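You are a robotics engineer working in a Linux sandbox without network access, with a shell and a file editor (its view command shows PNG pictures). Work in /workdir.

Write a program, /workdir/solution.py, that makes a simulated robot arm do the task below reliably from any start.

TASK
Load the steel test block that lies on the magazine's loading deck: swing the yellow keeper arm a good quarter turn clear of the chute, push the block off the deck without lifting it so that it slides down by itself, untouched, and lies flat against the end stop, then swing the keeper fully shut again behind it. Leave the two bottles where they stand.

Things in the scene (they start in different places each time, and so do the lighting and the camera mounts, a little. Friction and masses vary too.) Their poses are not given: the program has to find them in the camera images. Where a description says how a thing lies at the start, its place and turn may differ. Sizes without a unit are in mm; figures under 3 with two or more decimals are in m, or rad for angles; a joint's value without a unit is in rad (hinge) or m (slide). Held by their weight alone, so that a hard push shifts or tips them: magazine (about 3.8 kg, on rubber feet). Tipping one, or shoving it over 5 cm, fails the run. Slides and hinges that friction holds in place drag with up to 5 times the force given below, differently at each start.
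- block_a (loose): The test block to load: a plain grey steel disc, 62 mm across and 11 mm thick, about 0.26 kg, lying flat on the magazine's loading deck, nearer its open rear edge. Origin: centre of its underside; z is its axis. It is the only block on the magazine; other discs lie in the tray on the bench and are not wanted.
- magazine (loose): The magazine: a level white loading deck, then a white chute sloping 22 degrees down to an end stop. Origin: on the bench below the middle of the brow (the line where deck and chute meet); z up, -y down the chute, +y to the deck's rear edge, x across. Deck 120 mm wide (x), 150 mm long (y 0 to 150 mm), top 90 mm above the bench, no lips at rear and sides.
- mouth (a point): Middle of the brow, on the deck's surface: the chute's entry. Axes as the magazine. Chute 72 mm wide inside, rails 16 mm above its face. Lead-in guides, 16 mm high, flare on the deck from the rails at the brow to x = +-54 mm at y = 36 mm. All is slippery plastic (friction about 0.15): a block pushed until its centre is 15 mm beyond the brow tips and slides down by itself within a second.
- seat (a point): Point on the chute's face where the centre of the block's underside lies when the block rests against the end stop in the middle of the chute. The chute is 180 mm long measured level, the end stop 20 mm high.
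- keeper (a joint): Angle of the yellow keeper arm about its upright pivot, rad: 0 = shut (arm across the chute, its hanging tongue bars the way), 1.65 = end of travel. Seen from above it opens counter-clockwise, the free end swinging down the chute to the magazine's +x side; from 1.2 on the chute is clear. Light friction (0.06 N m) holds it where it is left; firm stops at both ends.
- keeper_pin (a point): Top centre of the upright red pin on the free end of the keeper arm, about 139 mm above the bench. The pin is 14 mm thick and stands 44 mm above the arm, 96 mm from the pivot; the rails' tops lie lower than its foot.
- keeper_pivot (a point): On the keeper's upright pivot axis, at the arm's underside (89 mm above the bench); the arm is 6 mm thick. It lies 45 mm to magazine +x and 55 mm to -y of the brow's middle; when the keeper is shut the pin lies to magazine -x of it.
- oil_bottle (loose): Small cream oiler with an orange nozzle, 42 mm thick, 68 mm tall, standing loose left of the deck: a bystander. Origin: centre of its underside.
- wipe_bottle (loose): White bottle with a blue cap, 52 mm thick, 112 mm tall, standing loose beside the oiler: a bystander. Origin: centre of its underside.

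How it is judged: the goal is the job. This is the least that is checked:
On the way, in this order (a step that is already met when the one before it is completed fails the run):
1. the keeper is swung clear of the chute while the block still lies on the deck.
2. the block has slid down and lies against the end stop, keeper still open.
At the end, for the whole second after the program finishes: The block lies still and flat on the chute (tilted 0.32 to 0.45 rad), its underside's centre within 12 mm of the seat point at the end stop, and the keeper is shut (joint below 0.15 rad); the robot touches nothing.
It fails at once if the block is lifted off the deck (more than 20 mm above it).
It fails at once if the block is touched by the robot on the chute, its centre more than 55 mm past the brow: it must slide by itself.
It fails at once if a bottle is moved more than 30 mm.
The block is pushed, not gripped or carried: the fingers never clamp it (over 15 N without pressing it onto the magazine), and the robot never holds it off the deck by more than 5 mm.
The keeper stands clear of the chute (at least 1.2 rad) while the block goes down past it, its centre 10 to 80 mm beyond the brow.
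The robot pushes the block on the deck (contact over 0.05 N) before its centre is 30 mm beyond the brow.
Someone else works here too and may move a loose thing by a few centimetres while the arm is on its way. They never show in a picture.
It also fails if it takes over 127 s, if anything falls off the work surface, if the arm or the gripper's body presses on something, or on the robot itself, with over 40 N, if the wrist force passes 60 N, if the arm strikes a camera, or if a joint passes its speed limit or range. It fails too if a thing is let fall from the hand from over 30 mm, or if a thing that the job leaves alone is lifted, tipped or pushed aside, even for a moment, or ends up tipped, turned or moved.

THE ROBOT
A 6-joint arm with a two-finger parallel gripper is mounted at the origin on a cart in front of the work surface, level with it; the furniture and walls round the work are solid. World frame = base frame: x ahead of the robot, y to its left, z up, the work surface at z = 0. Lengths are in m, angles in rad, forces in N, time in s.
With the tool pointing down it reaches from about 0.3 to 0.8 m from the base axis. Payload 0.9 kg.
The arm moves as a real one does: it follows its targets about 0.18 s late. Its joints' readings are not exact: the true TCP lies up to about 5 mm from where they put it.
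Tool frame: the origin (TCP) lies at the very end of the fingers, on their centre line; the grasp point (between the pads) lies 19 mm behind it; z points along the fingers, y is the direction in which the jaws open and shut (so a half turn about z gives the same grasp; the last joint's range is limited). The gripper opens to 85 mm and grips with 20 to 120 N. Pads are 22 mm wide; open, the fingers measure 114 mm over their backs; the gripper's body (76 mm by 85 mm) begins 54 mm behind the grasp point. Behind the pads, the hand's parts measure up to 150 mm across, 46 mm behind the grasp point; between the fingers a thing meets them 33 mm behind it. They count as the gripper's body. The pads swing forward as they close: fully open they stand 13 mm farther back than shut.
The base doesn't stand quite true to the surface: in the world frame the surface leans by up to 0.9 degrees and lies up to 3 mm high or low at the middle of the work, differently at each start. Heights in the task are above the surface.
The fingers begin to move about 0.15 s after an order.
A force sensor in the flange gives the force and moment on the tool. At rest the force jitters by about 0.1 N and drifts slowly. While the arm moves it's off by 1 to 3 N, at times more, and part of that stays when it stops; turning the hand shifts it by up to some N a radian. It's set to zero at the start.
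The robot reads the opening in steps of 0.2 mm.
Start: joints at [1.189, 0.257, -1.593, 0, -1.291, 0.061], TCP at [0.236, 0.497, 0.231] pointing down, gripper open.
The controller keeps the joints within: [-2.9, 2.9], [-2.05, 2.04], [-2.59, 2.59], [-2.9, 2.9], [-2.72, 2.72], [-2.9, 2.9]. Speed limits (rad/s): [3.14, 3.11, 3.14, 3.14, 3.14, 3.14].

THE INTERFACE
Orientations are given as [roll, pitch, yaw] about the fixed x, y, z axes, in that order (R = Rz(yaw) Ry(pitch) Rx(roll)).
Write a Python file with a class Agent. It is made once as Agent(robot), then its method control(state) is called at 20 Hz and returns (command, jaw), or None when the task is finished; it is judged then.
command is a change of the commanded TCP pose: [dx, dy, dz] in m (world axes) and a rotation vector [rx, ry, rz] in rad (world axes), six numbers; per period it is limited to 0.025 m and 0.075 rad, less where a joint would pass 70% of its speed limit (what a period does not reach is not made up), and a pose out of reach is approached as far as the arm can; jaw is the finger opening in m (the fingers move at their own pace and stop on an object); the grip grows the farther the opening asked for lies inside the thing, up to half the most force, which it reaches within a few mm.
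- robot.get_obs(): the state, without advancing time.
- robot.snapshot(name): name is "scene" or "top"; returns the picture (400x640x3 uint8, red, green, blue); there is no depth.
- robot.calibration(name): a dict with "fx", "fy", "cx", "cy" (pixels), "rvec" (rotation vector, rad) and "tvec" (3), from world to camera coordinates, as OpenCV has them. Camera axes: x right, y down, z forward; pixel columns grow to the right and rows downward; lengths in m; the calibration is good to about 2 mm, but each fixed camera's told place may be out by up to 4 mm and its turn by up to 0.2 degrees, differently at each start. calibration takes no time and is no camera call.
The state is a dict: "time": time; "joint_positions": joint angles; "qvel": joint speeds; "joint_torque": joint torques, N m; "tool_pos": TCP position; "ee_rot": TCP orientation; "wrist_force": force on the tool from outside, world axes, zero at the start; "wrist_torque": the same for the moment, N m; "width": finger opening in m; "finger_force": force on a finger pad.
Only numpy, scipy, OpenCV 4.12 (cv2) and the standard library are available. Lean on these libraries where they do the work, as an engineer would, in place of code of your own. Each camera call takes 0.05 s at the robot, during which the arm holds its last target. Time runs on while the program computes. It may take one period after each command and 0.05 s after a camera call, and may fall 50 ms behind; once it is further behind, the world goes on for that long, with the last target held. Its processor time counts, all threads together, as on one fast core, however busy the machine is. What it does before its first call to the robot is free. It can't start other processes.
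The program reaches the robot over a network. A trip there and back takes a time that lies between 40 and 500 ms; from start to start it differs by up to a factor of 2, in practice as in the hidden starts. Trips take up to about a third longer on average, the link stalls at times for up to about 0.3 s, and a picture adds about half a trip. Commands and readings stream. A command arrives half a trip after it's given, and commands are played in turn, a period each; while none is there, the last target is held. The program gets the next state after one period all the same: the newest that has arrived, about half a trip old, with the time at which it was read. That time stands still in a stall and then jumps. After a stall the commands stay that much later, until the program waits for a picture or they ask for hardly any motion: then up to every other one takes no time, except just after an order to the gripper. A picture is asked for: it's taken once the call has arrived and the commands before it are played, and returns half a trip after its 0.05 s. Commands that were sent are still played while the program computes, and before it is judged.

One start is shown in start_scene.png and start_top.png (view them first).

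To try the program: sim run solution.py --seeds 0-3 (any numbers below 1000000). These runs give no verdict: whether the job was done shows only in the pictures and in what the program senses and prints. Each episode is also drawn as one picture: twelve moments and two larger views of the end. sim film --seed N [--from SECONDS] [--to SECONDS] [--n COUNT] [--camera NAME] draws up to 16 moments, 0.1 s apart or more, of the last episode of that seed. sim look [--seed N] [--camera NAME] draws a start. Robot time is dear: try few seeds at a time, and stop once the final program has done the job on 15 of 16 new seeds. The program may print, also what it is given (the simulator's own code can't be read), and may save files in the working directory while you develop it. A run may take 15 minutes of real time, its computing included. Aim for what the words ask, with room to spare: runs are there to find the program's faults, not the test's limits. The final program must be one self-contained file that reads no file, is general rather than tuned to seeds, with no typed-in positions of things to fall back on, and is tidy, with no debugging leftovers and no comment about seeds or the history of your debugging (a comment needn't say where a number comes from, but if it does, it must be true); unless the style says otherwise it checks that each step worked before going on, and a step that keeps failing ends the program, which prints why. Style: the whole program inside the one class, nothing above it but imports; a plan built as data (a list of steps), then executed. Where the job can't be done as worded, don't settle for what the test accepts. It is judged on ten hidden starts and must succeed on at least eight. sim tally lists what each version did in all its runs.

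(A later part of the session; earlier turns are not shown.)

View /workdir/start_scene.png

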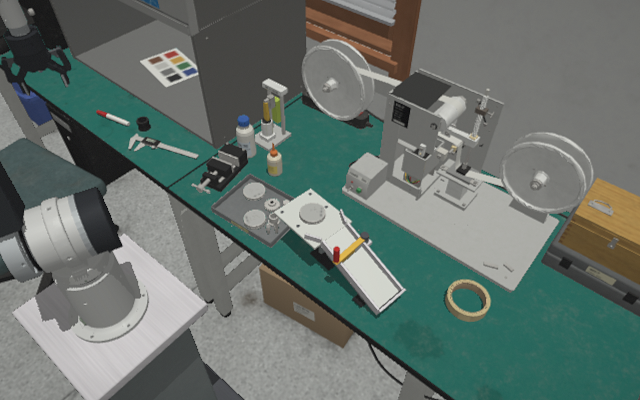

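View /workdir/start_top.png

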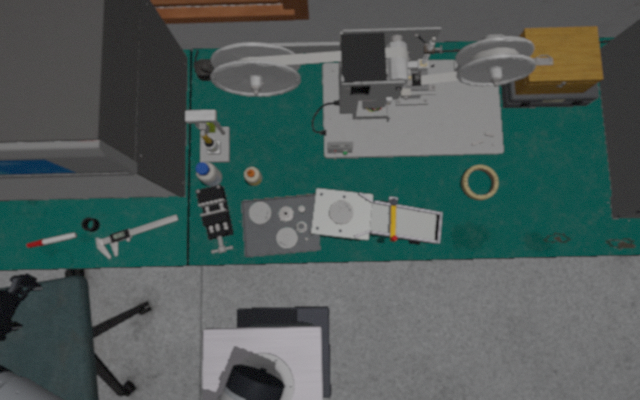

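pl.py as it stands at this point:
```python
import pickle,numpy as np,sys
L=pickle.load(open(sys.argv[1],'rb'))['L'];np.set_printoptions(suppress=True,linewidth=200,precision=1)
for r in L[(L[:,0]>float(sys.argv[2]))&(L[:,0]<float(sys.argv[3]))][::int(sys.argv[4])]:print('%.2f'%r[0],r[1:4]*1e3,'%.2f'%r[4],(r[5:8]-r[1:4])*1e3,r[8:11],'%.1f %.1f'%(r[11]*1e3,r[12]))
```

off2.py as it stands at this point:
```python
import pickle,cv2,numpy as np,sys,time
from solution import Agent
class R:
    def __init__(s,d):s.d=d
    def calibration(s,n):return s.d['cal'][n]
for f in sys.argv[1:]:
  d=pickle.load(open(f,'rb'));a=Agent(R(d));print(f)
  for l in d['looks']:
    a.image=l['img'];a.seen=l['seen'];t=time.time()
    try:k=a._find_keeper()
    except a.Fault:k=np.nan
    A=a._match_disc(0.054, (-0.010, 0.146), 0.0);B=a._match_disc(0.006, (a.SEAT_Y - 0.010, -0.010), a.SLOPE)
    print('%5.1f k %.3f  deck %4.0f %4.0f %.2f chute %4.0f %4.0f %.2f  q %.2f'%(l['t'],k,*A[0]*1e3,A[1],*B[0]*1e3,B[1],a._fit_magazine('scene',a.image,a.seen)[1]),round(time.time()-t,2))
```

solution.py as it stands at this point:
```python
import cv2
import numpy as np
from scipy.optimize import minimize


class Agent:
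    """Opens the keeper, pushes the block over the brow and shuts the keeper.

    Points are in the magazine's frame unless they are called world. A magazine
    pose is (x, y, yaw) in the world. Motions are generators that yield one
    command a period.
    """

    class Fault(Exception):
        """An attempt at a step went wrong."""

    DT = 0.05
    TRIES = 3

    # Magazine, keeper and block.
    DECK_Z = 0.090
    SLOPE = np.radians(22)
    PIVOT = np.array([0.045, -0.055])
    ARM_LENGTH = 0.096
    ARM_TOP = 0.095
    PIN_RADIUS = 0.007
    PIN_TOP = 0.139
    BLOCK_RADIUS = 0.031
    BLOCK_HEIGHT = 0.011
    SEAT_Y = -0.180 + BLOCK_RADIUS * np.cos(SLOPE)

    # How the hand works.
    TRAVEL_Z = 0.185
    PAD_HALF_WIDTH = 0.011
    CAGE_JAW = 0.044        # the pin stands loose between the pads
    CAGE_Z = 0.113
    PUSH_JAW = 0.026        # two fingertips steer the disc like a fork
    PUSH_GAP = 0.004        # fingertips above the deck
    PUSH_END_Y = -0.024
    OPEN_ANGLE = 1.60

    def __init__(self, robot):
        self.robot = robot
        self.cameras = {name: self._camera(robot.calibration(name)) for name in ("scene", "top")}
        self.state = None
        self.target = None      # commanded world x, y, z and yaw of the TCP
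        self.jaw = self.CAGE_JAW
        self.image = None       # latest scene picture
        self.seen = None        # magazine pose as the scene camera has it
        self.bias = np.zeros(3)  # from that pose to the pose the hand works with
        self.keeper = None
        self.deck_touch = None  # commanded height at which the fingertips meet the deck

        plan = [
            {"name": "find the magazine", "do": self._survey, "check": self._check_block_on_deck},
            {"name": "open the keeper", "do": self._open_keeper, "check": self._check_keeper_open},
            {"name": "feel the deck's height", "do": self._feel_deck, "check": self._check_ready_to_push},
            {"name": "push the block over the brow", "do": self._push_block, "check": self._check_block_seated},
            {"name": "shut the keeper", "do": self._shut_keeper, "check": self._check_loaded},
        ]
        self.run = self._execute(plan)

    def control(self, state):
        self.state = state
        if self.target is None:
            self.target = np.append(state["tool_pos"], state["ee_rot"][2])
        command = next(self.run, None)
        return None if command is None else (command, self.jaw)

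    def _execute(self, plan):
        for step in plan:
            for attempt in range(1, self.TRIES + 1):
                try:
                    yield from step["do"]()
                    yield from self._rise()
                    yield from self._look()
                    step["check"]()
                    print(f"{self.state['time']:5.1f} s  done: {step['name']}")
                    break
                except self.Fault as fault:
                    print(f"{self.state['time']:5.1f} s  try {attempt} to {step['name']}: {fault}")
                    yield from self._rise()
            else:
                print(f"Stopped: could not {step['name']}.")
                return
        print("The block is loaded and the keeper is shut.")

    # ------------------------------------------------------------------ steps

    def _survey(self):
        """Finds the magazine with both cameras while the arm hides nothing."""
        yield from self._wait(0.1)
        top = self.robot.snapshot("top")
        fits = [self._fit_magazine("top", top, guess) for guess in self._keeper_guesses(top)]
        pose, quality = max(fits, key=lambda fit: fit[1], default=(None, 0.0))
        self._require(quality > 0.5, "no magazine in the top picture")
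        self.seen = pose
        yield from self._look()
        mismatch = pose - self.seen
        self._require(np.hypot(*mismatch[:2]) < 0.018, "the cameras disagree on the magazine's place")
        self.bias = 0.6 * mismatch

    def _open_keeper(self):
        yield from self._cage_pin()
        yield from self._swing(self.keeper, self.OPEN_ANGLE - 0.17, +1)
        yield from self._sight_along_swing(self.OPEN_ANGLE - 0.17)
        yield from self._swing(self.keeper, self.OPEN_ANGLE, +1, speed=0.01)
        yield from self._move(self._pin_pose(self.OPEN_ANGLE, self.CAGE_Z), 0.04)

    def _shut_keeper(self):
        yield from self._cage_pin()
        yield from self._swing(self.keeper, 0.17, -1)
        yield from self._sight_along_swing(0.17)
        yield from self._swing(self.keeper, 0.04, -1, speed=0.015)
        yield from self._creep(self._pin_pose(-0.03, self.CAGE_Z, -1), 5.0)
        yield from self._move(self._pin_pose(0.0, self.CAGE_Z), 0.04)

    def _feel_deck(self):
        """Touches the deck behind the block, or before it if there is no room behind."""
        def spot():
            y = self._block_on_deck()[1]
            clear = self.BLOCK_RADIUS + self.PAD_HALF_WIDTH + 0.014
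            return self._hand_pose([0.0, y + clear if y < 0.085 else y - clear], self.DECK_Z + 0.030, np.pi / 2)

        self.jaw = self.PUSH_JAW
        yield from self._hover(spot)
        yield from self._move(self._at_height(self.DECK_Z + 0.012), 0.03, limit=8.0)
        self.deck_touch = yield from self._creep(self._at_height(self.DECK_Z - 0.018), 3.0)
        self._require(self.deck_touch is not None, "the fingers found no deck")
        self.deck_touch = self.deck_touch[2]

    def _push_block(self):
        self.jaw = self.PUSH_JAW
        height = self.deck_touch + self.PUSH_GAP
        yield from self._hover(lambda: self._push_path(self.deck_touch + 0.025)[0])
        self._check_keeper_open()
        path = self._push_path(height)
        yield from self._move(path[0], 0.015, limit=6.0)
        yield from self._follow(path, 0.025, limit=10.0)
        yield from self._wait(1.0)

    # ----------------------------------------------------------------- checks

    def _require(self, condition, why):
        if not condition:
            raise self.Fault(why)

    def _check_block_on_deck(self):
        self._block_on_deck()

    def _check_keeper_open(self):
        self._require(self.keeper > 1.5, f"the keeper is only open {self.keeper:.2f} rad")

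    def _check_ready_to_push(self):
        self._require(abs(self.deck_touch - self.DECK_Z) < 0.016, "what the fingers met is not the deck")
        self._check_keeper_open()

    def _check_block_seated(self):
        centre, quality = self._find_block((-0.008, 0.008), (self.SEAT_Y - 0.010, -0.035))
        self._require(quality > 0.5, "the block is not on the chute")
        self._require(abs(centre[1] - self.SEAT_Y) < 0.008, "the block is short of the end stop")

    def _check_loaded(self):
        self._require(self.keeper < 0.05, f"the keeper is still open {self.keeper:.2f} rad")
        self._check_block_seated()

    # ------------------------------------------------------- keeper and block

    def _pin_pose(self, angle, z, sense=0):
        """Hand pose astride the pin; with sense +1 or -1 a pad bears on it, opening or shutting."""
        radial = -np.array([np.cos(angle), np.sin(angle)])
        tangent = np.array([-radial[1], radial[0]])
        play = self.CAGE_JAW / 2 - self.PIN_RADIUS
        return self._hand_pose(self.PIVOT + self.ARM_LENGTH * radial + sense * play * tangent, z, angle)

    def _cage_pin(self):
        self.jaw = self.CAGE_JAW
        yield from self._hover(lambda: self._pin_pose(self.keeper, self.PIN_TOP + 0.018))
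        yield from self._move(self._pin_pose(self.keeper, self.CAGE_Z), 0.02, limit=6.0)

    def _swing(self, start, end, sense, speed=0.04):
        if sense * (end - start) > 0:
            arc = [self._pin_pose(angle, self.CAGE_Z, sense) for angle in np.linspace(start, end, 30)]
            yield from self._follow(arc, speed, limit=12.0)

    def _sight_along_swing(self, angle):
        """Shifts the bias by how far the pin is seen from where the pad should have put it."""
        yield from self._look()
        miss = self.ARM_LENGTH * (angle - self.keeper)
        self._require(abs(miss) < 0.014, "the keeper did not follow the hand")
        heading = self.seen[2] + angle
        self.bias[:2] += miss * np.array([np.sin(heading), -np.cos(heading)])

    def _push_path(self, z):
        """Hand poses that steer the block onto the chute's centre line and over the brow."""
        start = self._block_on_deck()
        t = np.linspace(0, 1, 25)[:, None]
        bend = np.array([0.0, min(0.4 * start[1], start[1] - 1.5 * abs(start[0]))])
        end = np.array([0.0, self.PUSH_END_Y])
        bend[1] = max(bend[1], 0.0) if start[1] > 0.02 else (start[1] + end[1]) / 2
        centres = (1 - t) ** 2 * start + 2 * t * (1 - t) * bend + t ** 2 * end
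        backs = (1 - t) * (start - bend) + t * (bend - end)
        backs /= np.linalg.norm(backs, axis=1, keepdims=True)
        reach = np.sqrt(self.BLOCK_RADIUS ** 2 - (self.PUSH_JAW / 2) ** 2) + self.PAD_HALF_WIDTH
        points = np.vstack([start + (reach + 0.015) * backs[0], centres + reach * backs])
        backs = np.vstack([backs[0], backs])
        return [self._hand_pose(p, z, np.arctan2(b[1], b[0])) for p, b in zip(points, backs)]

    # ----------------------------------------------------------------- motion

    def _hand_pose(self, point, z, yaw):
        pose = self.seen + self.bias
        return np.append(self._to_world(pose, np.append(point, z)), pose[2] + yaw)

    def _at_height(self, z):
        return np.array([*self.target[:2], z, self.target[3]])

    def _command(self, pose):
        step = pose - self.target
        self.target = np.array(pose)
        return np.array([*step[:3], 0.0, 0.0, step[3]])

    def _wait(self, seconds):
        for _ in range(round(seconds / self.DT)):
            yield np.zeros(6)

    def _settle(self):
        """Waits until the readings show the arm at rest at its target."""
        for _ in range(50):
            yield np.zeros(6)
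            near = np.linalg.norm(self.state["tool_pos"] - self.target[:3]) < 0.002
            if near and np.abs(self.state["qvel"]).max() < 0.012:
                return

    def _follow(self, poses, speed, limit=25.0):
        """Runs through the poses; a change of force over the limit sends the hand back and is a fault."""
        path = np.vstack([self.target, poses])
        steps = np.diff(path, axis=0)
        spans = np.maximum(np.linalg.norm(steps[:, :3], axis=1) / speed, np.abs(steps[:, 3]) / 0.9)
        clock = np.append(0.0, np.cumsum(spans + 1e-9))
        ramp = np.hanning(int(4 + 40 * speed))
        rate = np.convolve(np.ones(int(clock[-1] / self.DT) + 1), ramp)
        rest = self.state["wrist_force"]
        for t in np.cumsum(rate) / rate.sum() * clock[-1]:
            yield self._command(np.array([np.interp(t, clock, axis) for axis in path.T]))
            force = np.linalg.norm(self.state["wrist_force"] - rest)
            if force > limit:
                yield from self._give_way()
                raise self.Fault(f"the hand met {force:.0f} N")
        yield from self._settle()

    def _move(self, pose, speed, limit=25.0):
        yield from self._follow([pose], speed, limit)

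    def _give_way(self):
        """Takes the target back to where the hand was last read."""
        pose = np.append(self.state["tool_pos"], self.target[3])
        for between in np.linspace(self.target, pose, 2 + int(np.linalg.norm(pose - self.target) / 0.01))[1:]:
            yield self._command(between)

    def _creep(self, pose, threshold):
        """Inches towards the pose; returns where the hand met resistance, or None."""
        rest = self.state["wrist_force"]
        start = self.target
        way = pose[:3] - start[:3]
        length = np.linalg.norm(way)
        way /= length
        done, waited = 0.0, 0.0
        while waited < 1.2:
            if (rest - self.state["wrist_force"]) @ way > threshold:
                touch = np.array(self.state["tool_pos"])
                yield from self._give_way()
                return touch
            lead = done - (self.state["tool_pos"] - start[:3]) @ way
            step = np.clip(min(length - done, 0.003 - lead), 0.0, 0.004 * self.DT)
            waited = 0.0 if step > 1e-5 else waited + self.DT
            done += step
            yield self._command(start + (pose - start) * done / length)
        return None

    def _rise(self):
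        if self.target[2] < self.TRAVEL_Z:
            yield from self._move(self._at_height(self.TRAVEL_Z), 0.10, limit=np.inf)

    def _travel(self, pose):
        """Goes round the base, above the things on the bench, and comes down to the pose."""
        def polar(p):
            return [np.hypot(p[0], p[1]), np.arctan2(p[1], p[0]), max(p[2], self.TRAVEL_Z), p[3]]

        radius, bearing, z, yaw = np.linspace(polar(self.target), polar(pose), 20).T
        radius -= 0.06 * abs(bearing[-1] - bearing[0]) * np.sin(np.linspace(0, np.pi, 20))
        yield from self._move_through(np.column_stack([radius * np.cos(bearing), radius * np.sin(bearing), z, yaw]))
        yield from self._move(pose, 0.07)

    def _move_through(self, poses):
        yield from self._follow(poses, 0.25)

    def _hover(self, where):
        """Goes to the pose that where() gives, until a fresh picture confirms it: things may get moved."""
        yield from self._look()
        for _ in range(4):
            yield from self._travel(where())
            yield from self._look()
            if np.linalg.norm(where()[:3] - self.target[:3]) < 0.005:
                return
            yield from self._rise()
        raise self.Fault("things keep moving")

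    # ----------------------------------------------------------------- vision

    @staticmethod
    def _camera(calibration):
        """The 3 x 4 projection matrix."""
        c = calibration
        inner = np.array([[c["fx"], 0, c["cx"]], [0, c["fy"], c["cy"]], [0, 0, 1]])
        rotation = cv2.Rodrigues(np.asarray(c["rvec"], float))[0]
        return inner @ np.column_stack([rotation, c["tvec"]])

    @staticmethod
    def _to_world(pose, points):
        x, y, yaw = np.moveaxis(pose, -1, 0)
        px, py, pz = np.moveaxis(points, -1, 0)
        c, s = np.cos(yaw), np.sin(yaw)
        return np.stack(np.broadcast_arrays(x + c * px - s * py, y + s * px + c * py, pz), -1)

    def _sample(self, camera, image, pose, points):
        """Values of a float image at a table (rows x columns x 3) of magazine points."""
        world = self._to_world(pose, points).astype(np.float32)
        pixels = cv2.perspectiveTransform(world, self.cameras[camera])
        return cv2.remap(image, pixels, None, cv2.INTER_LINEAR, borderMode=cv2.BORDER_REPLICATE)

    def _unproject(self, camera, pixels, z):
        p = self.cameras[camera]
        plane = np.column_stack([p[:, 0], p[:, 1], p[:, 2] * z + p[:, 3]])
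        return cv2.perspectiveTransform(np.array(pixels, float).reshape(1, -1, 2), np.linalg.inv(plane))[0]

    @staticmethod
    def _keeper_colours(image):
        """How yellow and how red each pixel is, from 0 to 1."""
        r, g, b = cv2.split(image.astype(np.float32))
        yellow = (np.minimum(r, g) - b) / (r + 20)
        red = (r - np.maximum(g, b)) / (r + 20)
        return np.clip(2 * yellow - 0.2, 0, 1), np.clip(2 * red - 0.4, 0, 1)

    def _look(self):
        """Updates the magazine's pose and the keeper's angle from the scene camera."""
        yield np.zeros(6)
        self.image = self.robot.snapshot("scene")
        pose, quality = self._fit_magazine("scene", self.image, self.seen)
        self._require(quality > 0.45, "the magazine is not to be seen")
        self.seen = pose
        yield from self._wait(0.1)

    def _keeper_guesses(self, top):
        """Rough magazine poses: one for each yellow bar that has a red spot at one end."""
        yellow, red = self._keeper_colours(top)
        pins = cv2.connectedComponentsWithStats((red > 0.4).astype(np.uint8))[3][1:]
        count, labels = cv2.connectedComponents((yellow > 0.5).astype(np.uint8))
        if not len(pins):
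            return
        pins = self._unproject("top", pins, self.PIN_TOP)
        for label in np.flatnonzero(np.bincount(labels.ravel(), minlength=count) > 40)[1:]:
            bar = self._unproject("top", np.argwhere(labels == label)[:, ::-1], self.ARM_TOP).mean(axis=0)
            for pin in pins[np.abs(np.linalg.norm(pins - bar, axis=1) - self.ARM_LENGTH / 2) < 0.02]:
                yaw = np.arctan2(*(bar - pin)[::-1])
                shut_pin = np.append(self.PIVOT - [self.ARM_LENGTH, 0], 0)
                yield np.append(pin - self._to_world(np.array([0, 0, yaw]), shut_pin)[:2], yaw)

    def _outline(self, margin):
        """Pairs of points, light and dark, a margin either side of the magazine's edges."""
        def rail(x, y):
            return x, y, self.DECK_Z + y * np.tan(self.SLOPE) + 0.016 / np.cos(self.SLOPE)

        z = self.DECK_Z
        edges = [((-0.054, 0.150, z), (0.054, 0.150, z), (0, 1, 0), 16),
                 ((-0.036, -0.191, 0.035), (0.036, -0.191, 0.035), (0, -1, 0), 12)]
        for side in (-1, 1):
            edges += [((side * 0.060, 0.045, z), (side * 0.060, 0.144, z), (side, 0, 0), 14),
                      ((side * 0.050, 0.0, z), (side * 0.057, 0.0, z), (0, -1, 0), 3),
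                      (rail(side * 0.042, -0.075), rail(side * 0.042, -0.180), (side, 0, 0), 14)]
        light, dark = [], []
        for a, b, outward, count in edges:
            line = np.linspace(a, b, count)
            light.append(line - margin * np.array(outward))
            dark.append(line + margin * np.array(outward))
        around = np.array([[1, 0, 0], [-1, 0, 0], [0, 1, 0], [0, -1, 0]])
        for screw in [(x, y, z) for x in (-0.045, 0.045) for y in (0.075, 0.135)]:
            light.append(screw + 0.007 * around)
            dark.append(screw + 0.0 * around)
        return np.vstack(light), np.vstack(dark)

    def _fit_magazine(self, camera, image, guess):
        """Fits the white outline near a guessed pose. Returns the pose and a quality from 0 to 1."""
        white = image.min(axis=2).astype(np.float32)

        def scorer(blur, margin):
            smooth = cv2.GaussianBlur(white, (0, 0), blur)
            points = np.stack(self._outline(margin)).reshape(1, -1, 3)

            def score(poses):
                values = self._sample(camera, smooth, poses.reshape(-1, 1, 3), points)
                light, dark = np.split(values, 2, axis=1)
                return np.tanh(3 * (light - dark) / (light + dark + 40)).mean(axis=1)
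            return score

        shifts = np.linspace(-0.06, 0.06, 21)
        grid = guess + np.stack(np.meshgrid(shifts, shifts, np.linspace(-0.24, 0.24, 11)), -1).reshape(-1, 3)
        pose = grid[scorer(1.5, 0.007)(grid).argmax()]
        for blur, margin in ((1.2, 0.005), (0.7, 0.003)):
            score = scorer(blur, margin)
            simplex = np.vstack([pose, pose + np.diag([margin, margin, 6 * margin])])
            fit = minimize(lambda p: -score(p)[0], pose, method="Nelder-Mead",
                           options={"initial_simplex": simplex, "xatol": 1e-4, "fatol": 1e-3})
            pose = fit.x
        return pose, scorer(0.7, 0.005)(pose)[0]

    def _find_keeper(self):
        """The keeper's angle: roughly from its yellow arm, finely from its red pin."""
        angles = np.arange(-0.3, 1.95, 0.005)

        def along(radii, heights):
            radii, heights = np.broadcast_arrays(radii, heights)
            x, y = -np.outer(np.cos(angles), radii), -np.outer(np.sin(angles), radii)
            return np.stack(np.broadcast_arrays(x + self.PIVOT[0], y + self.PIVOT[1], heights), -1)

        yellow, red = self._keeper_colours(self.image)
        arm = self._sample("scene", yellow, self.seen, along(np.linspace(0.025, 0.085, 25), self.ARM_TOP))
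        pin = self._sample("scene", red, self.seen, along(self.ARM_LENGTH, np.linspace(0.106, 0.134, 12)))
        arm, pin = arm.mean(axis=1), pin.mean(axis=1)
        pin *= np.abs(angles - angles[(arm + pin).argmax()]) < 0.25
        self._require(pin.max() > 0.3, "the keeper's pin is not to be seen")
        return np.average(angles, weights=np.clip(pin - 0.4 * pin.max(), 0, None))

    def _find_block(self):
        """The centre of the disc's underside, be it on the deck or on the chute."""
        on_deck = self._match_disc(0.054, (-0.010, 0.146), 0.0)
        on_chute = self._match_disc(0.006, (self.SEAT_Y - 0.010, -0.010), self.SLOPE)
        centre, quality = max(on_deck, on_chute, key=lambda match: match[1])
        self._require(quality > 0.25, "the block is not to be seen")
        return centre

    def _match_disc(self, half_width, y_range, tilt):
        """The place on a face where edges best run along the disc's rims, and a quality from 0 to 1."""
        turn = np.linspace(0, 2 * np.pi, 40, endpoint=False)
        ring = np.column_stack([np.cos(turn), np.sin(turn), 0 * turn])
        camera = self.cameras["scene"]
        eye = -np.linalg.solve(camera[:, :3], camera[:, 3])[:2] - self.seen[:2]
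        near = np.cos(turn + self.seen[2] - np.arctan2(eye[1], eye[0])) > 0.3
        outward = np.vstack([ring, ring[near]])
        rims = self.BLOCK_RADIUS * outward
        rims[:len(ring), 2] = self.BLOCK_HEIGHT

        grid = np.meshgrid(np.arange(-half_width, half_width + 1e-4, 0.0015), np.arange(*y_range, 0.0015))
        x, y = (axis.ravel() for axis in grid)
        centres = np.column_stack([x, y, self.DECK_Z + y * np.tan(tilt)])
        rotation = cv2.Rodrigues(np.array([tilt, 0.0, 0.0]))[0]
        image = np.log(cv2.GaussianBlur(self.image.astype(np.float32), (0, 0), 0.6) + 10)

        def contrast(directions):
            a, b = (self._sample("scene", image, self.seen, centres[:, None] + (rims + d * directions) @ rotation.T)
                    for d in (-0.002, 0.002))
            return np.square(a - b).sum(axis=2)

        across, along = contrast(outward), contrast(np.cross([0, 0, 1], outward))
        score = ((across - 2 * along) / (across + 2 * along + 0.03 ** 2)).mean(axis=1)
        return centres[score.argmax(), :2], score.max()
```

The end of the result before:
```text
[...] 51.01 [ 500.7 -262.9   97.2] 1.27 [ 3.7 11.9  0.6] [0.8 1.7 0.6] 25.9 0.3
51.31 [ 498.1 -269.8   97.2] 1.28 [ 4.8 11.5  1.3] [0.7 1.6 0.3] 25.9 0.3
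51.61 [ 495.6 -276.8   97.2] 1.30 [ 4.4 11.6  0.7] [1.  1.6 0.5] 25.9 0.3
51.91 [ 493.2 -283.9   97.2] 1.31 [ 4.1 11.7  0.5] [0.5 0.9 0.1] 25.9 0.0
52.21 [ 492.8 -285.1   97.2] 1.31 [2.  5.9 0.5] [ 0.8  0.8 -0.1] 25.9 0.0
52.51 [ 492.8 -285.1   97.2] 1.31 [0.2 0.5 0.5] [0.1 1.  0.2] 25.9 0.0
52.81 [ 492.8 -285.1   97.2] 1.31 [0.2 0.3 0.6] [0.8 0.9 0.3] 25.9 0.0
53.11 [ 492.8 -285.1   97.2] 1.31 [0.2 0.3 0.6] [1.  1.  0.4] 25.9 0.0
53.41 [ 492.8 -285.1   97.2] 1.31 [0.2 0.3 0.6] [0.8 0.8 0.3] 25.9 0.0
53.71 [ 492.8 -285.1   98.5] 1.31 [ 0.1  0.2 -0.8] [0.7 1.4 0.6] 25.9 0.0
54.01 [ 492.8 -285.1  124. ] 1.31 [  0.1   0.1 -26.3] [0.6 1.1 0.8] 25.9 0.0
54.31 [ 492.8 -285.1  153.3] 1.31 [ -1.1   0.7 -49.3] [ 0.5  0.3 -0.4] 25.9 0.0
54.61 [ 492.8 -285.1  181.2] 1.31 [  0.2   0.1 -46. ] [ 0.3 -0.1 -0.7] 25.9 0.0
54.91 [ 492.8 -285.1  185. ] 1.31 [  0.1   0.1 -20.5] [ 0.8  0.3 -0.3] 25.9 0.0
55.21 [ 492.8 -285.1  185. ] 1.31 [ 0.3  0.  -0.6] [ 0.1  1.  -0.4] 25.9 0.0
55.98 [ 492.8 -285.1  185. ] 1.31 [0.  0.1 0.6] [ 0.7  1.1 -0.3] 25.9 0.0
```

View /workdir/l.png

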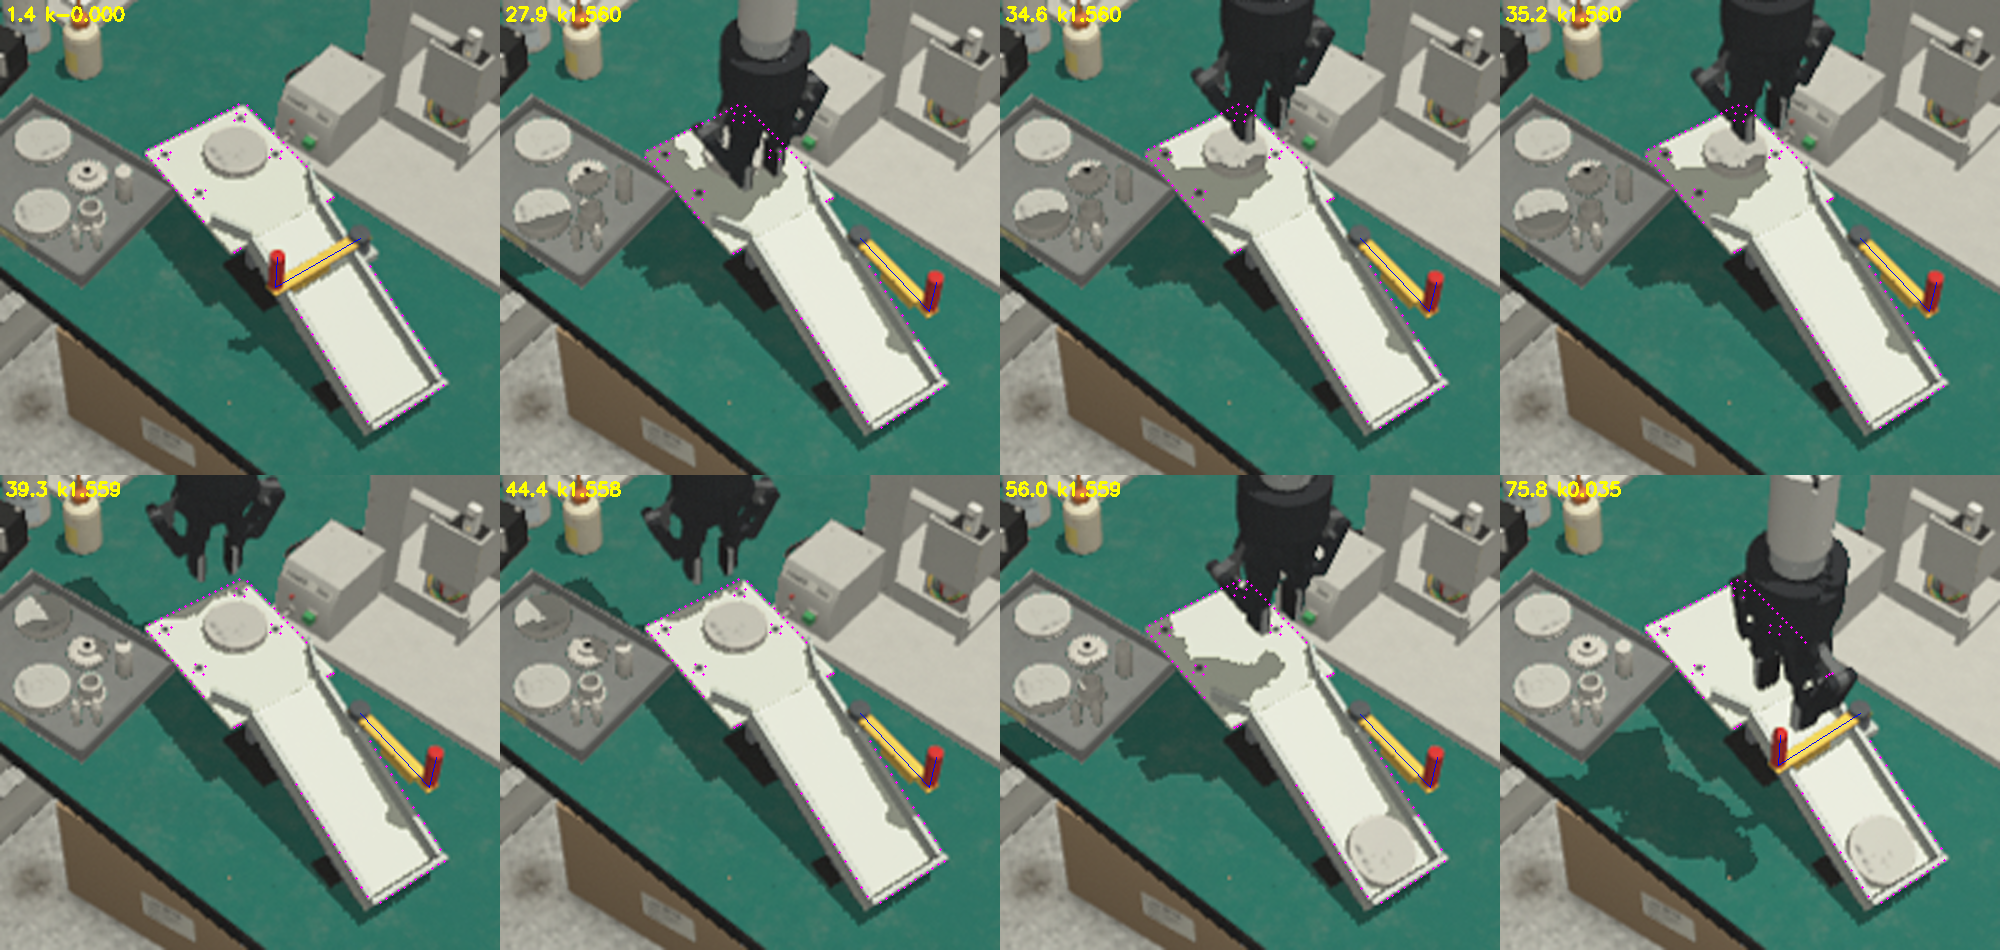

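```bash
cd /workdir; cat > off3.py <<'E'
import pickle,cv2,numpy as np
from solution import Agent
class R:
    def __init__(s,d):s.d=d
    def calibration(s,n):return s.d['c'+n]
    def snapshot(s,n):return s.d[n][0]
np.set_printoptions(suppress=True,precision=1,linewidth=200)
def cen(a,cam,im,pose,c,z,r,f):
    X,Y=np.meshgrid(np.arange(-r,r+1e-5,.0004),np.arange(-r,r+1e-5,.0004))
    v=f(a._sample(cam,im.astype('f4'),pose,np.stack([X+c[0],Y+c[1],X*0+z],-1)))*(np.hypot(X,Y)<r)
    return np.array([(v*X).sum(),(v*Y).sum()])/v.sum()*1e3
A=[]
for k in range(8):
    d=pickle.load(open('data/%02d.pkl'%k,'rb'));a=Agent(R(d))
    pt=max([a._fit_magazine('top',d['top'][0],g) for g in a._keeper_guesses(d['top'][0])],key=lambda f:f[1])[0]
    ps=a._fit_magazine('scene',d['scene'][0],pt)[0]
    row=[]
    for cam,p in(('top',pt),('scene',ps)):
        im=np.mean(d[cam],0)
        row+=list(np.mean([cen(a,cam,im,p,(x,.135),.09,.008,lambda v:np.clip(np.median(v.mean(2))*.92-v.mean(2),0,None)) for x in(-.045,.045)],0))
    im=np.mean(d['top'],0)
    row+=list(cen(a,'top',im,pt,(-.051,-.055),.132,.018,lambda v:np.clip(v[...,0]-v[...,1:].max(2)-50,0,None)))
    a.image=d['scene'][0];a.seen=ps;row.append(-96*a._find_keeper())
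    A.append(row);print(np.array(row),round(ps[2]-pt[2],4))
print(np.mean(A,0))
E
python3 off3.py; python3 pl.py log/47.6279.pkl 28 33.5 3
```

```text
[-0.3  1.5 -0.1  0.6 -0.2 -1.3  0.4] 0.0015
[ 0.1  2.2 -0.4 -0.4  0.1  0.5  0.4] 0.0057
[-0.4  1.9  0.5  1.9 -0.4 -5.7 -3.2] 0.0058
[ 0.4  1.4  0.5 -0.2 -1.7 -5.5 -4.3] 0.0073
[ 0.3  0.9  0.6  0.2 -0.1  2.   2.2] 0.0068
[-0.3  2.4  0.2  0.8  0.2 -6.6 -4.7] 0.0051
[-0.5  2.   0.1  0.4  0.2 -6.1 -1.9] 0.0129
[ 0.5  1.8  0.4  0.7 -1.2  1.1  1.3] -0.0013
[-0.   1.8  0.2  0.5 -0.4 -2.7 -1.2]
28.01 [ 498.9 -263.4  118.6] 1.31 [0.1 0.3 1.8] [0.7 0.6 0.1] 25.9 0.0
28.16 [ 498.9 -263.4  114.5] 1.31 [0.1 0.3 6. ] [0.9 0.4 0. ] 25.9 0.0
28.31 [ 498.9 -263.4  110.3] 1.31 [ 0.1  0.3 10.1] [0.5 0.7 0.1] 25.9 0.0
28.46 [ 498.9 -263.4  106.2] 1.31 [ 0.3  0.3 13.4] [0.7 0.3 0.3] 25.9 0.0
28.61 [ 498.9 -263.4  102.3] 1.31 [ 0.1  0.3 13.6] [1.  0.2 0.4] 25.9 0.0
28.76 [ 498.9 -263.4  102. ] 1.31 [0.1 0.4 9.8] [0.8 0.6 0.1] 25.9 0.0
28.91 [ 498.9 -263.4  102. ] 1.31 [0.1 0.3 5.7] [0.8 0.6 0.1] 25.9 0.0
29.06 [ 498.9 -263.4  102. ] 1.31 [0.1 0.4 2. ] [ 1.1  0.9 -0.2] 25.9 0.0
29.21 [ 498.9 -263.4  101.8] 1.31 [0.1 0.4 0.9] [1.2 1.2 0.1] 25.9 0.0
29.36 [ 498.9 -263.4  101.2] 1.31 [0.2 0.3 1.5] [ 1.   0.9 -0. ] 25.9 0.0
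29.51 [ 498.9 -263.4  100.6] 1.31 [0.2 0.3 2. ] [1.1 1.2 0.3] 25.9 0.0
29.66 [ 498.9 -263.4  100. ] 1.31 [0.2 0.3 2.6] [1.2 1.1 0.2] 25.9 0.0
29.81 [ 498.9 -263.4   99.4] 1.31 [0.2 0.3 2.5] [0.5 0.9 0. ] 25.9 0.0
29.96 [ 498.9 -263.4   98.8] 1.31 [0.1 0.3 2.5] [ 1.  1. -0.] 25.9 0.0
30.11 [ 498.9 -263.4   98.2] 1.31 [0.2 0.3 2.5] [0.3 0.6 0.5] 25.9 0.0
30.26 [ 498.9 -263.4   97.6] 1.31 [0.2 0.3 2.5] [0.4 0.8 0.1] 25.9 0.0
30.41 [ 498.9 -263.4   97. ] 1.31 [0.2 0.3 2.5] [0.8 1.2 0.3] 25.9 0.0
30.56 [ 498.9 -263.4   96.4] 1.31 [0.2 0.3 2.5] [0.9 1.2 0.2] 25.9 0.0
30.71 [ 498.9 -263.4   95.8] 1.31 [0.2 0.3 2.5] [0.7 1.3 0.5] 25.9 0.0
30.86 [ 498.9 -263.4   95.2] 1.31 [0.2 0.3 2.5] [1.  1.1 0.4] 25.9 0.0
31.01 [ 498.9 -263.4   94.6] 1.31 [0.2 0.3 2.5] [0.9 0.9 0.2] 25.9 0.0
31.16 [ 498.9 -263.4   94. ] 1.31 [0.2 0.3 2.5] [ 0.8  0.8 -0.2] 25.9 0.0
31.31 [ 498.9 -263.4   93.4] 1.31 [0.2 0.3 2.5] [0.6 0.5 0.2] 25.9 0.0
31.46 [ 498.9 -263.4   92.8] 1.31 [0.2 0.3 2.5] [0.7 0.9 0.7] 25.9 0.0
31.61 [ 498.9 -263.4   92.2] 1.31 [0.2 0.3 2.5] [0.3 0.3 0.5] 25.9 0.0
31.76 [ 498.9 -263.4   91.6] 1.31 [0.2 0.3 2.5] [0.7 0.9 0.3] 25.9 0.0
31.91 [ 498.9 -263.4   91. ] 1.31 [0.1 0.2 2.5] [0.4 1.1 0.2] 25.9 0.0
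32.06 [ 499.  -263.2   93.2] 1.31 [0. 0. 0.] [-0.1  1.2  3.7] 25.9 1.7
32.21 [ 499.  -263.2   94.5] 1.31 [ 0.1 -0.  -1.5] [-1.2  2.4  8.4] 25.9 4.0
32.36 [ 499.  -263.2  105.2] 1.31 [  0.1  -0.  -12.2] [-2.3  3.3 12.4] 25.9 5.9
32.51 [ 499.  -263.2  119.7] 1.31 [  0.1  -0.  -26.7] [-2.3  3.  12.8] 25.9 6.0
32.66 [ 499.  -263.2  134.2] 1.31 [ -0.    0.  -41.2] [0.1 1.  9.9] 25.9 4.8
32.81 [ 499.  -263.2  148.7] 1.31 [ -2.9   1.3 -51.4] [ 0.9  1.4 -1.2] 25.9 0.0
32.96 [ 499.  -263.2  163.2] 1.31 [ -1.    0.5 -49.3] [0.6 1.  0.1] 25.9 0.0
33.11 [ 499.  -263.2  177.5] 1.31 [ -0.2   0.1 -47.3] [ 0.2  0.4 -0.7] 25.9 0.0
33.26 [ 499.  -263.2  184.7] 1.31 [ -0.    0.  -39.6] [1.6 0.7 0.7] 25.9 0.0
33.41 [ 499.  -263.2  185. ] 1.31 [  0.   -0.  -25.2] [ 0.3  0.8 -1.1] 25.9 0.0
```

```bash
cd /workdir; python3 - <<'E'
s=open('solution.py').read()
def rep(a,b,new):
    global s
    i=s.index(a);j=s.index(b,i);s=s[:i]+new+s[j:]
def sub(a,b):
    global s
    assert a in s,a
    s=s.replace(a,b)
rep('    # How the hand works.','    # ----------------------------------------------------------------- vision','''    # How the hand works.
    TRAVEL_Z = 0.200
    STANDBY = (0.0, 0.150)  # from here the hand hides neither block nor keeper
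    PAD_HALF_WIDTH = 0.011
    CAGE_JAW = 0.044        # the pin stands loose between the pads
    CAGE_Z = 0.113
    PUSH_JAW = 0.026        # two fingertips steer the disc like a fork
    PUSH_GAP = 0.004        # fingertips above the deck
    PUSH_END_Y = -0.024
    QUARTER_TURN = 1.60     # a little short of the keeper's stop

    def __init__(self, robot):
        self.robot = robot
        self.cameras = {name: self._camera(robot.calibration(name)) for name in ("scene", "top")}
        self.state = None
        self.target = None       # commanded world x, y, z and yaw of the TCP
        self.jaw = self.CAGE_JAW
        self.image = None        # latest scene picture
        self.seen = None         # magazine pose as the scene camera has it
        self.bias = np.zeros(3)  # from that pose to the pose the hand works with
        self.keeper = None       # keeper angle when it was last in clear view
        self.deck_spot = None    # where the fingertips touched the deck
        self.deck_z = None       # and the TCP's height when they did

        # After a step the hand rises, goes to "standby" if that is set, and a picture is checked.
        plan = [
            {"name": "find the magazine", "do": self._survey, "standby": False,
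             "checks": [(self._check_block_on_deck,)]},
            {"name": "swing the keeper clear", "do": partial(self._open_keeper, 1.42), "standby": False,
             "checks": [(self._check_keeper, 1.20, 1.75)]},
            {"name": "ease it to a quarter turn", "do": partial(self._open_keeper, self.QUARTER_TURN), "standby": False,
             "checks": [(self._check_keeper, 1.54, 1.75)]},
            {"name": "feel the deck's height", "do": self._feel_deck, "standby": True,
             "checks": [(self._check_deck_felt,), (self._check_keeper, 1.50, 1.75)]},
            {"name": "push the block over the brow", "do": self._push_block, "standby": True,
             "checks": [(self._check_block_seated,)]},
            {"name": "shut the keeper", "do": self._shut_keeper, "standby": True,
             "checks": [(self._check_keeper, -0.15, 0.05), (self._check_block_seated,)]},
        ]
        self.run = self._execute(plan)

    def control(self, state):
        self.state = state
        if self.target is None:
            self.target = np.append(state["tool_pos"], state["ee_rot"][2])
        command = next(self.run, None)
        return None if command is None else (command, self.jaw)

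    def _execute(self, plan):
        for step in plan:
            for attempt in range(self.TRIES):
                try:
                    if attempt and self.keeper is not None:
                        yield from self._inspect(standby=True)
                    yield from step["do"]()
                    yield from self._inspect(step["standby"])
                    for check, *arguments in step["checks"]:
                        check(*arguments)
                    print(f"{self.state['time']:5.1f} s  done: {step['name']}")
                    break
                except self.Fault as fault:
                    print(f"{self.state['time']:5.1f} s  try {attempt + 1} to {step['name']}: {fault}")
            else:
                yield from self._rise()
                print(f"Stopped: could not {step['name']}.")
                return
        print("The block is loaded and the keeper is shut.")

    # ------------------------------------------------------------------ steps

    def _survey(self):
        """Finds the magazine with both cameras while the arm hides nothing."""
        top = self.robot.snapshot("top")
        fits = [self._fit_magazine("top", top, guess) for guess in self._keeper_guesses(top)]
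        pose, quality = max(fits, key=lambda fit: fit[1], default=(None, 0.0))
        self._require(quality > 0.45, "no magazine in the top picture")
        self.seen, quality = self._fit_magazine("scene", self.robot.snapshot("scene"), pose)
        mismatch = pose - self.seen
        self._require(quality > 0.45 and np.hypot(*mismatch[:2]) < 0.02, "the cameras disagree about the magazine")
        self.bias = 0.6 * mismatch
        yield from self._wait(0.1)

    def _open_keeper(self, goal):
        if self.keeper > goal - 0.03:
            return
        yield from self._cage_pin()
        reached = yield from self._feel_pin()
        yield from self._swing(reached, goal, +1)
        yield from self._move(self._pin_pose(goal, self.CAGE_Z), 0.04)

    def _shut_keeper(self):
        """Swings nearly shut, then inches on to the stop: a hard push would slide the magazine."""
        yield from self._cage_pin()
        yield from self._move(self._pin_pose(self.keeper + 0.03, self.CAGE_Z, -1), 0.025, limit=5.0)
        yield from self._swing(self.keeper, 0.03, -1)
        firm = min(self._pad_force() + 1.5, 4.0)
        stop = yield from self._creep(self._pin_pose(-0.09, self.CAGE_Z, -1), 0.0012, firm)
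        yield from self._give_way()
        self._require(stop is not None, "the keeper did not reach its stop")
        yield from self._move(self._pin_pose(0.0, self.CAGE_Z), 0.04)

    def _feel_deck(self):
        """Touches the deck behind the block, or before it if there is no room behind."""
        block_y = self._block_on_deck()[1]
        clear = self.BLOCK_RADIUS + self.PAD_HALF_WIDTH + 0.012
        self.deck_spot = np.array([0.0, block_y + clear if block_y < 0.090 else block_y - clear])
        self.jaw = self.PUSH_JAW
        yield from self._hover(lambda: self._hand_pose(self.deck_spot, self.DECK_Z + 0.032, np.pi / 2))
        yield from self._move(self._at_height(self.DECK_Z + 0.013), 0.02, limit=1.0)
        touch = yield from self._creep(self._at_height(self.DECK_Z - 0.012), 0.003, 0.3)
        yield from self._give_way()
        self._require(touch is not None, "the fingers found no deck")
        self.deck_z = touch[2]
        yield from self._move(self._at_height(self.deck_z + 0.004), 0.01)

    def _push_block(self):
        self.jaw = self.PUSH_JAW
        height = self.deck_z + self.PUSH_GAP
        self._check_keeper(1.50, 1.75)
        yield from self._hover(lambda: self._push_path(self.deck_z + 0.022)[0])
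        yield from self._move(self._push_path(height)[0], 0.012, limit=1.0)
        yield from self._look()
        path = self._push_path(height)
        self._require(np.linalg.norm(path[0][:3] - self.target[:3]) < 0.008, "the block has been moved")
        yield from self._follow(path, 0.025, limit=5.0)

    # ----------------------------------------------------------------- checks

    def _inspect(self, standby):
        """Takes the hand out of the way and looks at the magazine and its keeper."""
        if standby:
            pose = self._hand_pose(self.STANDBY, self.TRAVEL_Z, 0.0)
            yield from self._travel(np.append(pose[:3], self.target[3]))
        else:
            yield from self._rise()
        yield from self._look()
        self.keeper = self._find_keeper()

    def _require(self, condition, why):
        if not condition:
            raise self.Fault(why)

    def _check_keeper(self, low, high):
        self._require(low < self.keeper < high, f"the keeper stands at {self.keeper:.2f} rad")

    def _check_block_on_deck(self):
        self._block_on_deck()

    def _check_deck_felt(self):
        gap = np.linalg.norm(self._block_on_deck() - self.deck_spot) - self.BLOCK_RADIUS
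        self._require(gap > self.PAD_HALF_WIDTH, "the fingers may have met the block, not the deck")

    def _check_block_seated(self):
        short = self._find_block()[1] - self.SEAT_Y
        self._require(short < 0.010, f"the block is {1000 * short:.0f} mm short of its seat")

    def _block_on_deck(self):
        centre = self._find_block()
        self._require(centre[1] > -0.012, "the block is not on the deck")
        return centre

    # ------------------------------------------------------- keeper and block

    def _pin_pose(self, angle, z, side=0.0):
        """Hand pose astride the pin; with side +1 or -1 a pad bears on it, opening or shutting."""
        radial = -np.array([np.cos(angle), np.sin(angle)])
        tangent = np.array([-radial[1], radial[0]])
        play = self.CAGE_JAW / 2 - self.PIN_RADIUS
        return self._hand_pose(self.PIVOT + self.ARM_LENGTH * radial + side * play * tangent, z, angle)

    def _cage_pin(self):
        self.jaw = self.CAGE_JAW
        yield from self._hover(lambda: self._pin_pose(self.keeper, self.PIN_TOP + 0.016))
        yield from self._move(self._pin_pose(self.keeper, self.CAGE_Z), 0.018, limit=1.0)

    def _feel_pin(self):
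        """Lays the opening pad on the pin and corrects the bias by where they met. Returns the angle reached."""
        expected = self._pin_pose(self.keeper, self.CAGE_Z, +1)[:2]
        way = expected - self.target[:2]
        way /= np.linalg.norm(way)
        touch = yield from self._creep(self._pin_pose(self.keeper, self.CAGE_Z, +2), 0.008, 0.2)
        self._require(touch is not None, "the pad did not meet the pin")
        self.bias[:2] += (touch[:2] - expected) @ way * way
        return self.keeper + (self.target[:2] - touch[:2]) @ way / self.ARM_LENGTH

    def _swing(self, start, end, side):
        """Drives the pin along its arc, slowly over the last stretch."""
        if side * (end - start) > 0:
            angles = np.linspace(start, end, 40)
            arc = [self._pin_pose(angle, self.CAGE_Z, side) for angle in angles]
            yield from self._follow(arc, np.clip(0.12 * np.abs(end - angles), 0.008, 0.045), limit=6.0)

    def _push_path(self, z):
        """Hand poses that steer the block onto the chute's centre line and over the brow."""
        start = self._block_on_deck()
        end = np.array([0.0, self.PUSH_END_Y])
        bend = np.array([0.0, max(start[1] - max(0.6 * start[1], 1.5 * abs(start[0]), 0.008), end[1] + 0.004)])
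        t = np.linspace(0, 1, 25)[:, None]
        centres = (1 - t) ** 2 * start + 2 * t * (1 - t) * bend + t ** 2 * end
        backs = (1 - t) * (start - bend) + t * (bend - end)
        backs /= np.linalg.norm(backs, axis=1, keepdims=True)
        reach = np.sqrt(self.BLOCK_RADIUS ** 2 - (self.PUSH_JAW / 2) ** 2) + self.PAD_HALF_WIDTH
        points = np.vstack([start + (reach + 0.015) * backs[0], centres + reach * backs])
        backs = np.vstack([backs[0], backs])
        return [self._hand_pose(p, z, np.arctan2(b[1], b[0])) for p, b in zip(points, backs)]

    # ----------------------------------------------------------------- motion

    def _hand_pose(self, point, z, yaw):
        pose = self.seen + self.bias
        return np.append(self._to_world(pose, np.append(point, z)), pose[2] + yaw)

    def _at_height(self, z):
        return np.array([*self.target[:2], z, self.target[3]])

    def _pad_force(self):
        """Force on both pads together; unlike the wrist's, it does not drift."""
        return 2 * self.state["finger_force"]

    def _command(self, pose):
        step = pose - self.target
        self.target = np.array(pose)
        return np.array([*step[:3], 0.0, 0.0, step[3]])

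    def _wait(self, seconds):
        for _ in range(round(seconds / self.DT)):
            yield np.zeros(6)

    def _follow(self, poses, speed, limit=np.inf):
        """Runs through the poses and comes to rest; a pad force over the limit or a jolt at the wrist is a fault."""
        path = np.vstack([self.target, poses])
        steps = np.diff(path, axis=0)
        spans = np.maximum(np.linalg.norm(steps[:, :3], axis=1) / speed, np.abs(steps[:, 3]) / 0.9)
        clock = np.append(0.0, np.cumsum(spans + 1e-9))
        rate = np.convolve(np.ones(int(clock[-1] / self.DT) + 1), np.hanning(int(4 + 40 * np.max(speed))))
        times = np.cumsum(rate) / rate.sum() * clock[-1]
        rest = self.state["wrist_force"]
        for index, t in enumerate(np.pad(times, (0, 40), "edge")):
            yield self._command(np.array([np.interp(t, clock, axis) for axis in path.T]))
            pad, wrist = self._pad_force(), np.linalg.norm(self.state["wrist_force"] - rest)
            if pad > limit or wrist > 25.0:
                yield from self._give_way()
                raise self.Fault(f"the hand met something (pads {pad:.1f} N, wrist {wrist:.1f} N)")
            near = np.linalg.norm(self.state["tool_pos"] - self.target[:3]) < 0.0015
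            if index > len(times) + 8 and near and np.abs(self.state["qvel"]).max() < 0.012:
                return

    def _move(self, pose, speed, limit=np.inf):
        yield from self._follow([pose], speed, limit)

    def _creep(self, pose, speed, force):
        """Inches towards the pose until the pads feel the force. Returns where that was, or None."""
        start = self.target
        length = np.linalg.norm(pose[:3] - start[:3])
        way = (pose[:3] - start[:3]) / length
        origin = self.state["tool_pos"]
        done, waited = 0.0, 0.0
        while waited < 1.2:
            if self._pad_force() > force:
                return np.array(self.state["tool_pos"])
            lead = done - (self.state["tool_pos"] - origin) @ way  # grows when the link stalls
            step = np.clip(min(length - done, 0.0005 + 0.6 * speed - lead), 0.0, speed * self.DT)
            waited = 0.0 if step > 1e-6 else waited + self.DT
            done += step
            yield self._command(start + (pose - start) * done / length)
        return None

    def _give_way(self):
        """Takes the target back to where the hand was last read."""
        pose = np.append(self.state["tool_pos"], self.target[3])
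        for between in np.linspace(self.target, pose, 2 + int(np.linalg.norm(pose - self.target) / 0.01))[1:]:
            yield self._command(between)

    def _rise(self):
        if self.target[2] < self.TRAVEL_Z:
            yield from self._move(self._at_height(self.TRAVEL_Z), 0.10)

    def _travel(self, pose):
        """Goes up, round the base clear of the things on the bench, and down to the pose."""
        def polar(p):
            return [np.hypot(p[0], p[1]), np.arctan2(p[1], p[0]), max(p[2], self.TRAVEL_Z), p[3]]

        radius, bearing, z, yaw = np.linspace(polar(self.target), polar(pose), 20).T
        radius -= 0.06 * abs(bearing[-1] - bearing[0]) * np.sin(np.linspace(0, np.pi, 20))
        over = np.column_stack([radius * np.cos(bearing), radius * np.sin(bearing), z, yaw])
        yield from self._follow(np.vstack([over, pose]), np.array([0.10] + [0.25] * 19 + [0.08]))

    def _hover(self, where):
        """Goes to the pose that where() gives, until a fresh picture confirms it: things may get moved."""
        for _ in range(4):
            yield from self._travel(where())
            yield from self._look()
            if np.linalg.norm(where()[:3] - self.target[:3]) < 0.004:
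                return
        raise self.Fault("things keep moving")

''')
rep('    def _look(self)','    def _keeper_guesses','''    def _look(self):
        """Takes a scene picture, and a new magazine pose from it if the magazine has moved."""
        self.image = self.robot.snapshot("scene")
        pose, quality = self._fit_magazine("scene", self.image, self.seen)
        yield from self._wait(0.1)
        self._require(quality > 0.33, "the magazine is not to be seen")
        if np.linalg.norm((pose - self.seen) * [1, 1, 0.15]) > 0.003:
            self.seen = pose

''')
sub('import cv2\n','from functools import partial\n\nimport cv2\n')
sub('((-0.036, -0.191, 0.035), (0.036, -0.191, 0.035)','((-0.036, -0.194, 0.040), (0.036, -0.194, 0.040)')
sub('''        outward = np.vstack([ring, ring[near]])
''','''        if tilt:  # the rails and the end stop would pass for parts of the rims
            near[:] = False
            ring = ring[(np.abs(ring[:, 0]) < 0.88) & (ring[:, 1] > -0.88)]
        outward = np.vstack([ring, ring[near[:len(ring)]]])
''')
rep('        turn = np.linspace(0, 2 * np.pi, 40','        grid = np.meshgrid(np.arange(-half','''        turn = np.linspace(0, 2 * np.pi, 48, endpoint=False)
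        ring = np.column_stack([np.cos(turn), np.sin(turn), 0 * turn])
        if tilt:  # leave out the parts that the rails and the end stop would pass for
            upper, lower = ring[(np.abs(ring[:, 0]) < 0.88) & (ring[:, 1] > -0.85)], ring[:0]
        else:     # the lower rim shows on the side that faces the camera
            camera = self.cameras["scene"]
            eye = -np.linalg.solve(camera[:, :3], camera[:, 3])[:2] - self.seen[:2]
            upper, lower = ring, ring[np.cos(turn + self.seen[2] - np.arctan2(eye[1], eye[0])) > 0.3]
        outward = np.vstack([upper, lower])
        rims = self.BLOCK_RADIUS * outward
        rims[:len(upper), 2] = self.BLOCK_HEIGHT

''')
open('solution.py','w').write(s)
E
python3 off3.py; python3 off2.py log/*.pkl
```

```text
[-0.3  0.4 -0.   0.6 -0.3 -2.4  0.5] 0.0016
[-0.1  0.6 -0.2 -0.6  0.  -1.1  0.1] 0.0065
[-0.3  0.4  0.4  1.6 -0.4 -7.1 -3.6] 0.0047
[ 0.4  0.   0.5 -0.2 -1.8 -6.9 -4.4] 0.0071
[ 0.  -0.6  0.6  0.2 -0.2  0.4  2.3] 0.0081
[-0.4  0.9  0.2  0.7 -0.1 -7.9 -4.8] 0.0041
[-0.5  0.4 -0.1  0.   0.2 -7.6 -2.5] 0.0115
[ 0.4  0.3  0.3  0.1 -1.3 -0.4  0.7] -0.0013
[-0.1  0.3  0.2  0.3 -0.5 -4.1 -1.5]
log/47.6279.pkl
  1.4 k -0.002  deck    9   95 0.80 chute   -3  -86 0.25  q 0.77 1.23
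  2.1 k -0.004  deck    9   96 0.79 chute   -2  -86 0.25  q 0.77 1.39
  2.7 k -0.005  deck    9   96 0.79 chute   -2  -86 0.25  q 0.77 0.49
  9.2 k -0.006  deck    8   93 0.29 chute   -2  -88 0.25  q 0.64 0.39
 17.4 k 1.432  deck    9   96 0.80 chute   -3  -28 0.35  q 0.72 1.96
 23.1 k 1.553  deck    9   95 0.77 chute   -6  -16 0.37  q 0.71 0.5
 23.7 k 1.551  deck    9   96 0.77 chute   -0  -23 0.39  q 0.71 0.36
 27.9 k 1.551  deck  -30   54 0.28 chute   -2  -29 0.26  q 0.55 0.29
 34.6 k 1.552  deck   12   96 0.35 chute   -2  -29 0.24  q 0.65 0.38
 35.2 k 1.553  deck   12   96 0.34 chute   -2  -29 0.23  q 0.65 0.4
 39.3 k 1.550  deck    9   98 0.76 chute   -3  -29 0.25  q 0.73 0.45
 44.4 k 1.550  deck    9   95 0.75 chute   -3  -29 0.26  q 0.73 0.3
 56.0 k 1.549  deck   -6  107 0.28 chute   -5 -152 0.68  q 0.62 0.38
 56.6 k 1.550  deck   -7  108 0.28 chute   -5 -152 0.68  q 0.62 0.42
 60.3 k 1.551  deck  -30  113 0.29 chute   -5 -146 0.72  q 0.71 0.5
 68.4 k 0.060  deck   54   80 0.36 chute   -5 -146 0.73  q 0.66 0.39
 75.8 k 0.035  deck  -28  113 0.29 chute   -3 -149 0.71  q 0.61 0.32
log/50.3743.pkl
  1.4 k 0.037  deck   -7   87 0.82 chute   -0  -98 0.29  q 0.72 1.95
  2.1 k 0.037  deck   -7   87 0.82 chute   -0  -98 0.29  q 0.72 0.29
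  2.7 k 0.037  deck   -7   87 0.82 chute   -0  -98 0.29  q 0.72 0.3
  9.2 k 0.048  deck   -7   87 0.31 chute   -5  -88 0.35  q 0.46 0.3
 17.3 k 1.474  deck   -9   89 0.81 chute   -3 -148 0.28  q 0.66 0.27
 22.8 k 1.558  deck   -9   87 0.82 chute   -5 -157 0.25  q 0.66 0.44
 23.5 k 1.557  deck   -9   87 0.81 chute   -5 -157 0.24  q 0.66 0.84
 27.9 k 1.554  deck  -33   66 0.23 chute    1  -77 0.23  q 0.50 0.43
 34.3 k 1.553  deck  -10   87 0.63 chute    4  -26 0.27  q 0.65 0.37
 34.9 k 1.553  deck  -10   87 0.63 chute    6  -26 0.26  q 0.65 0.28
 39.0 k 1.556  deck   -9   89 0.79 chute   -0  -28 0.18  q 0.66 0.36
 50.2 k 1.557  deck   24   23 0.28 chute   -2 -151 0.79  q 0.63 0.52
 50.7 k 1.556  deck  -31  110 0.28 chute   -2 -151 0.80  q 0.63 1.74
 54.5 k 1.557  deck  -31  110 0.27 chute   -5 -151 0.87  q 0.66 0.41
 62.8 k nan  deck   45  108 0.46 chute   -2 -151 0.74  q 0.48 0.44
 71.5 k -0.037  deck  -31  111 0.28 chute   -3 -149 0.77  q 0.48 0.38
```

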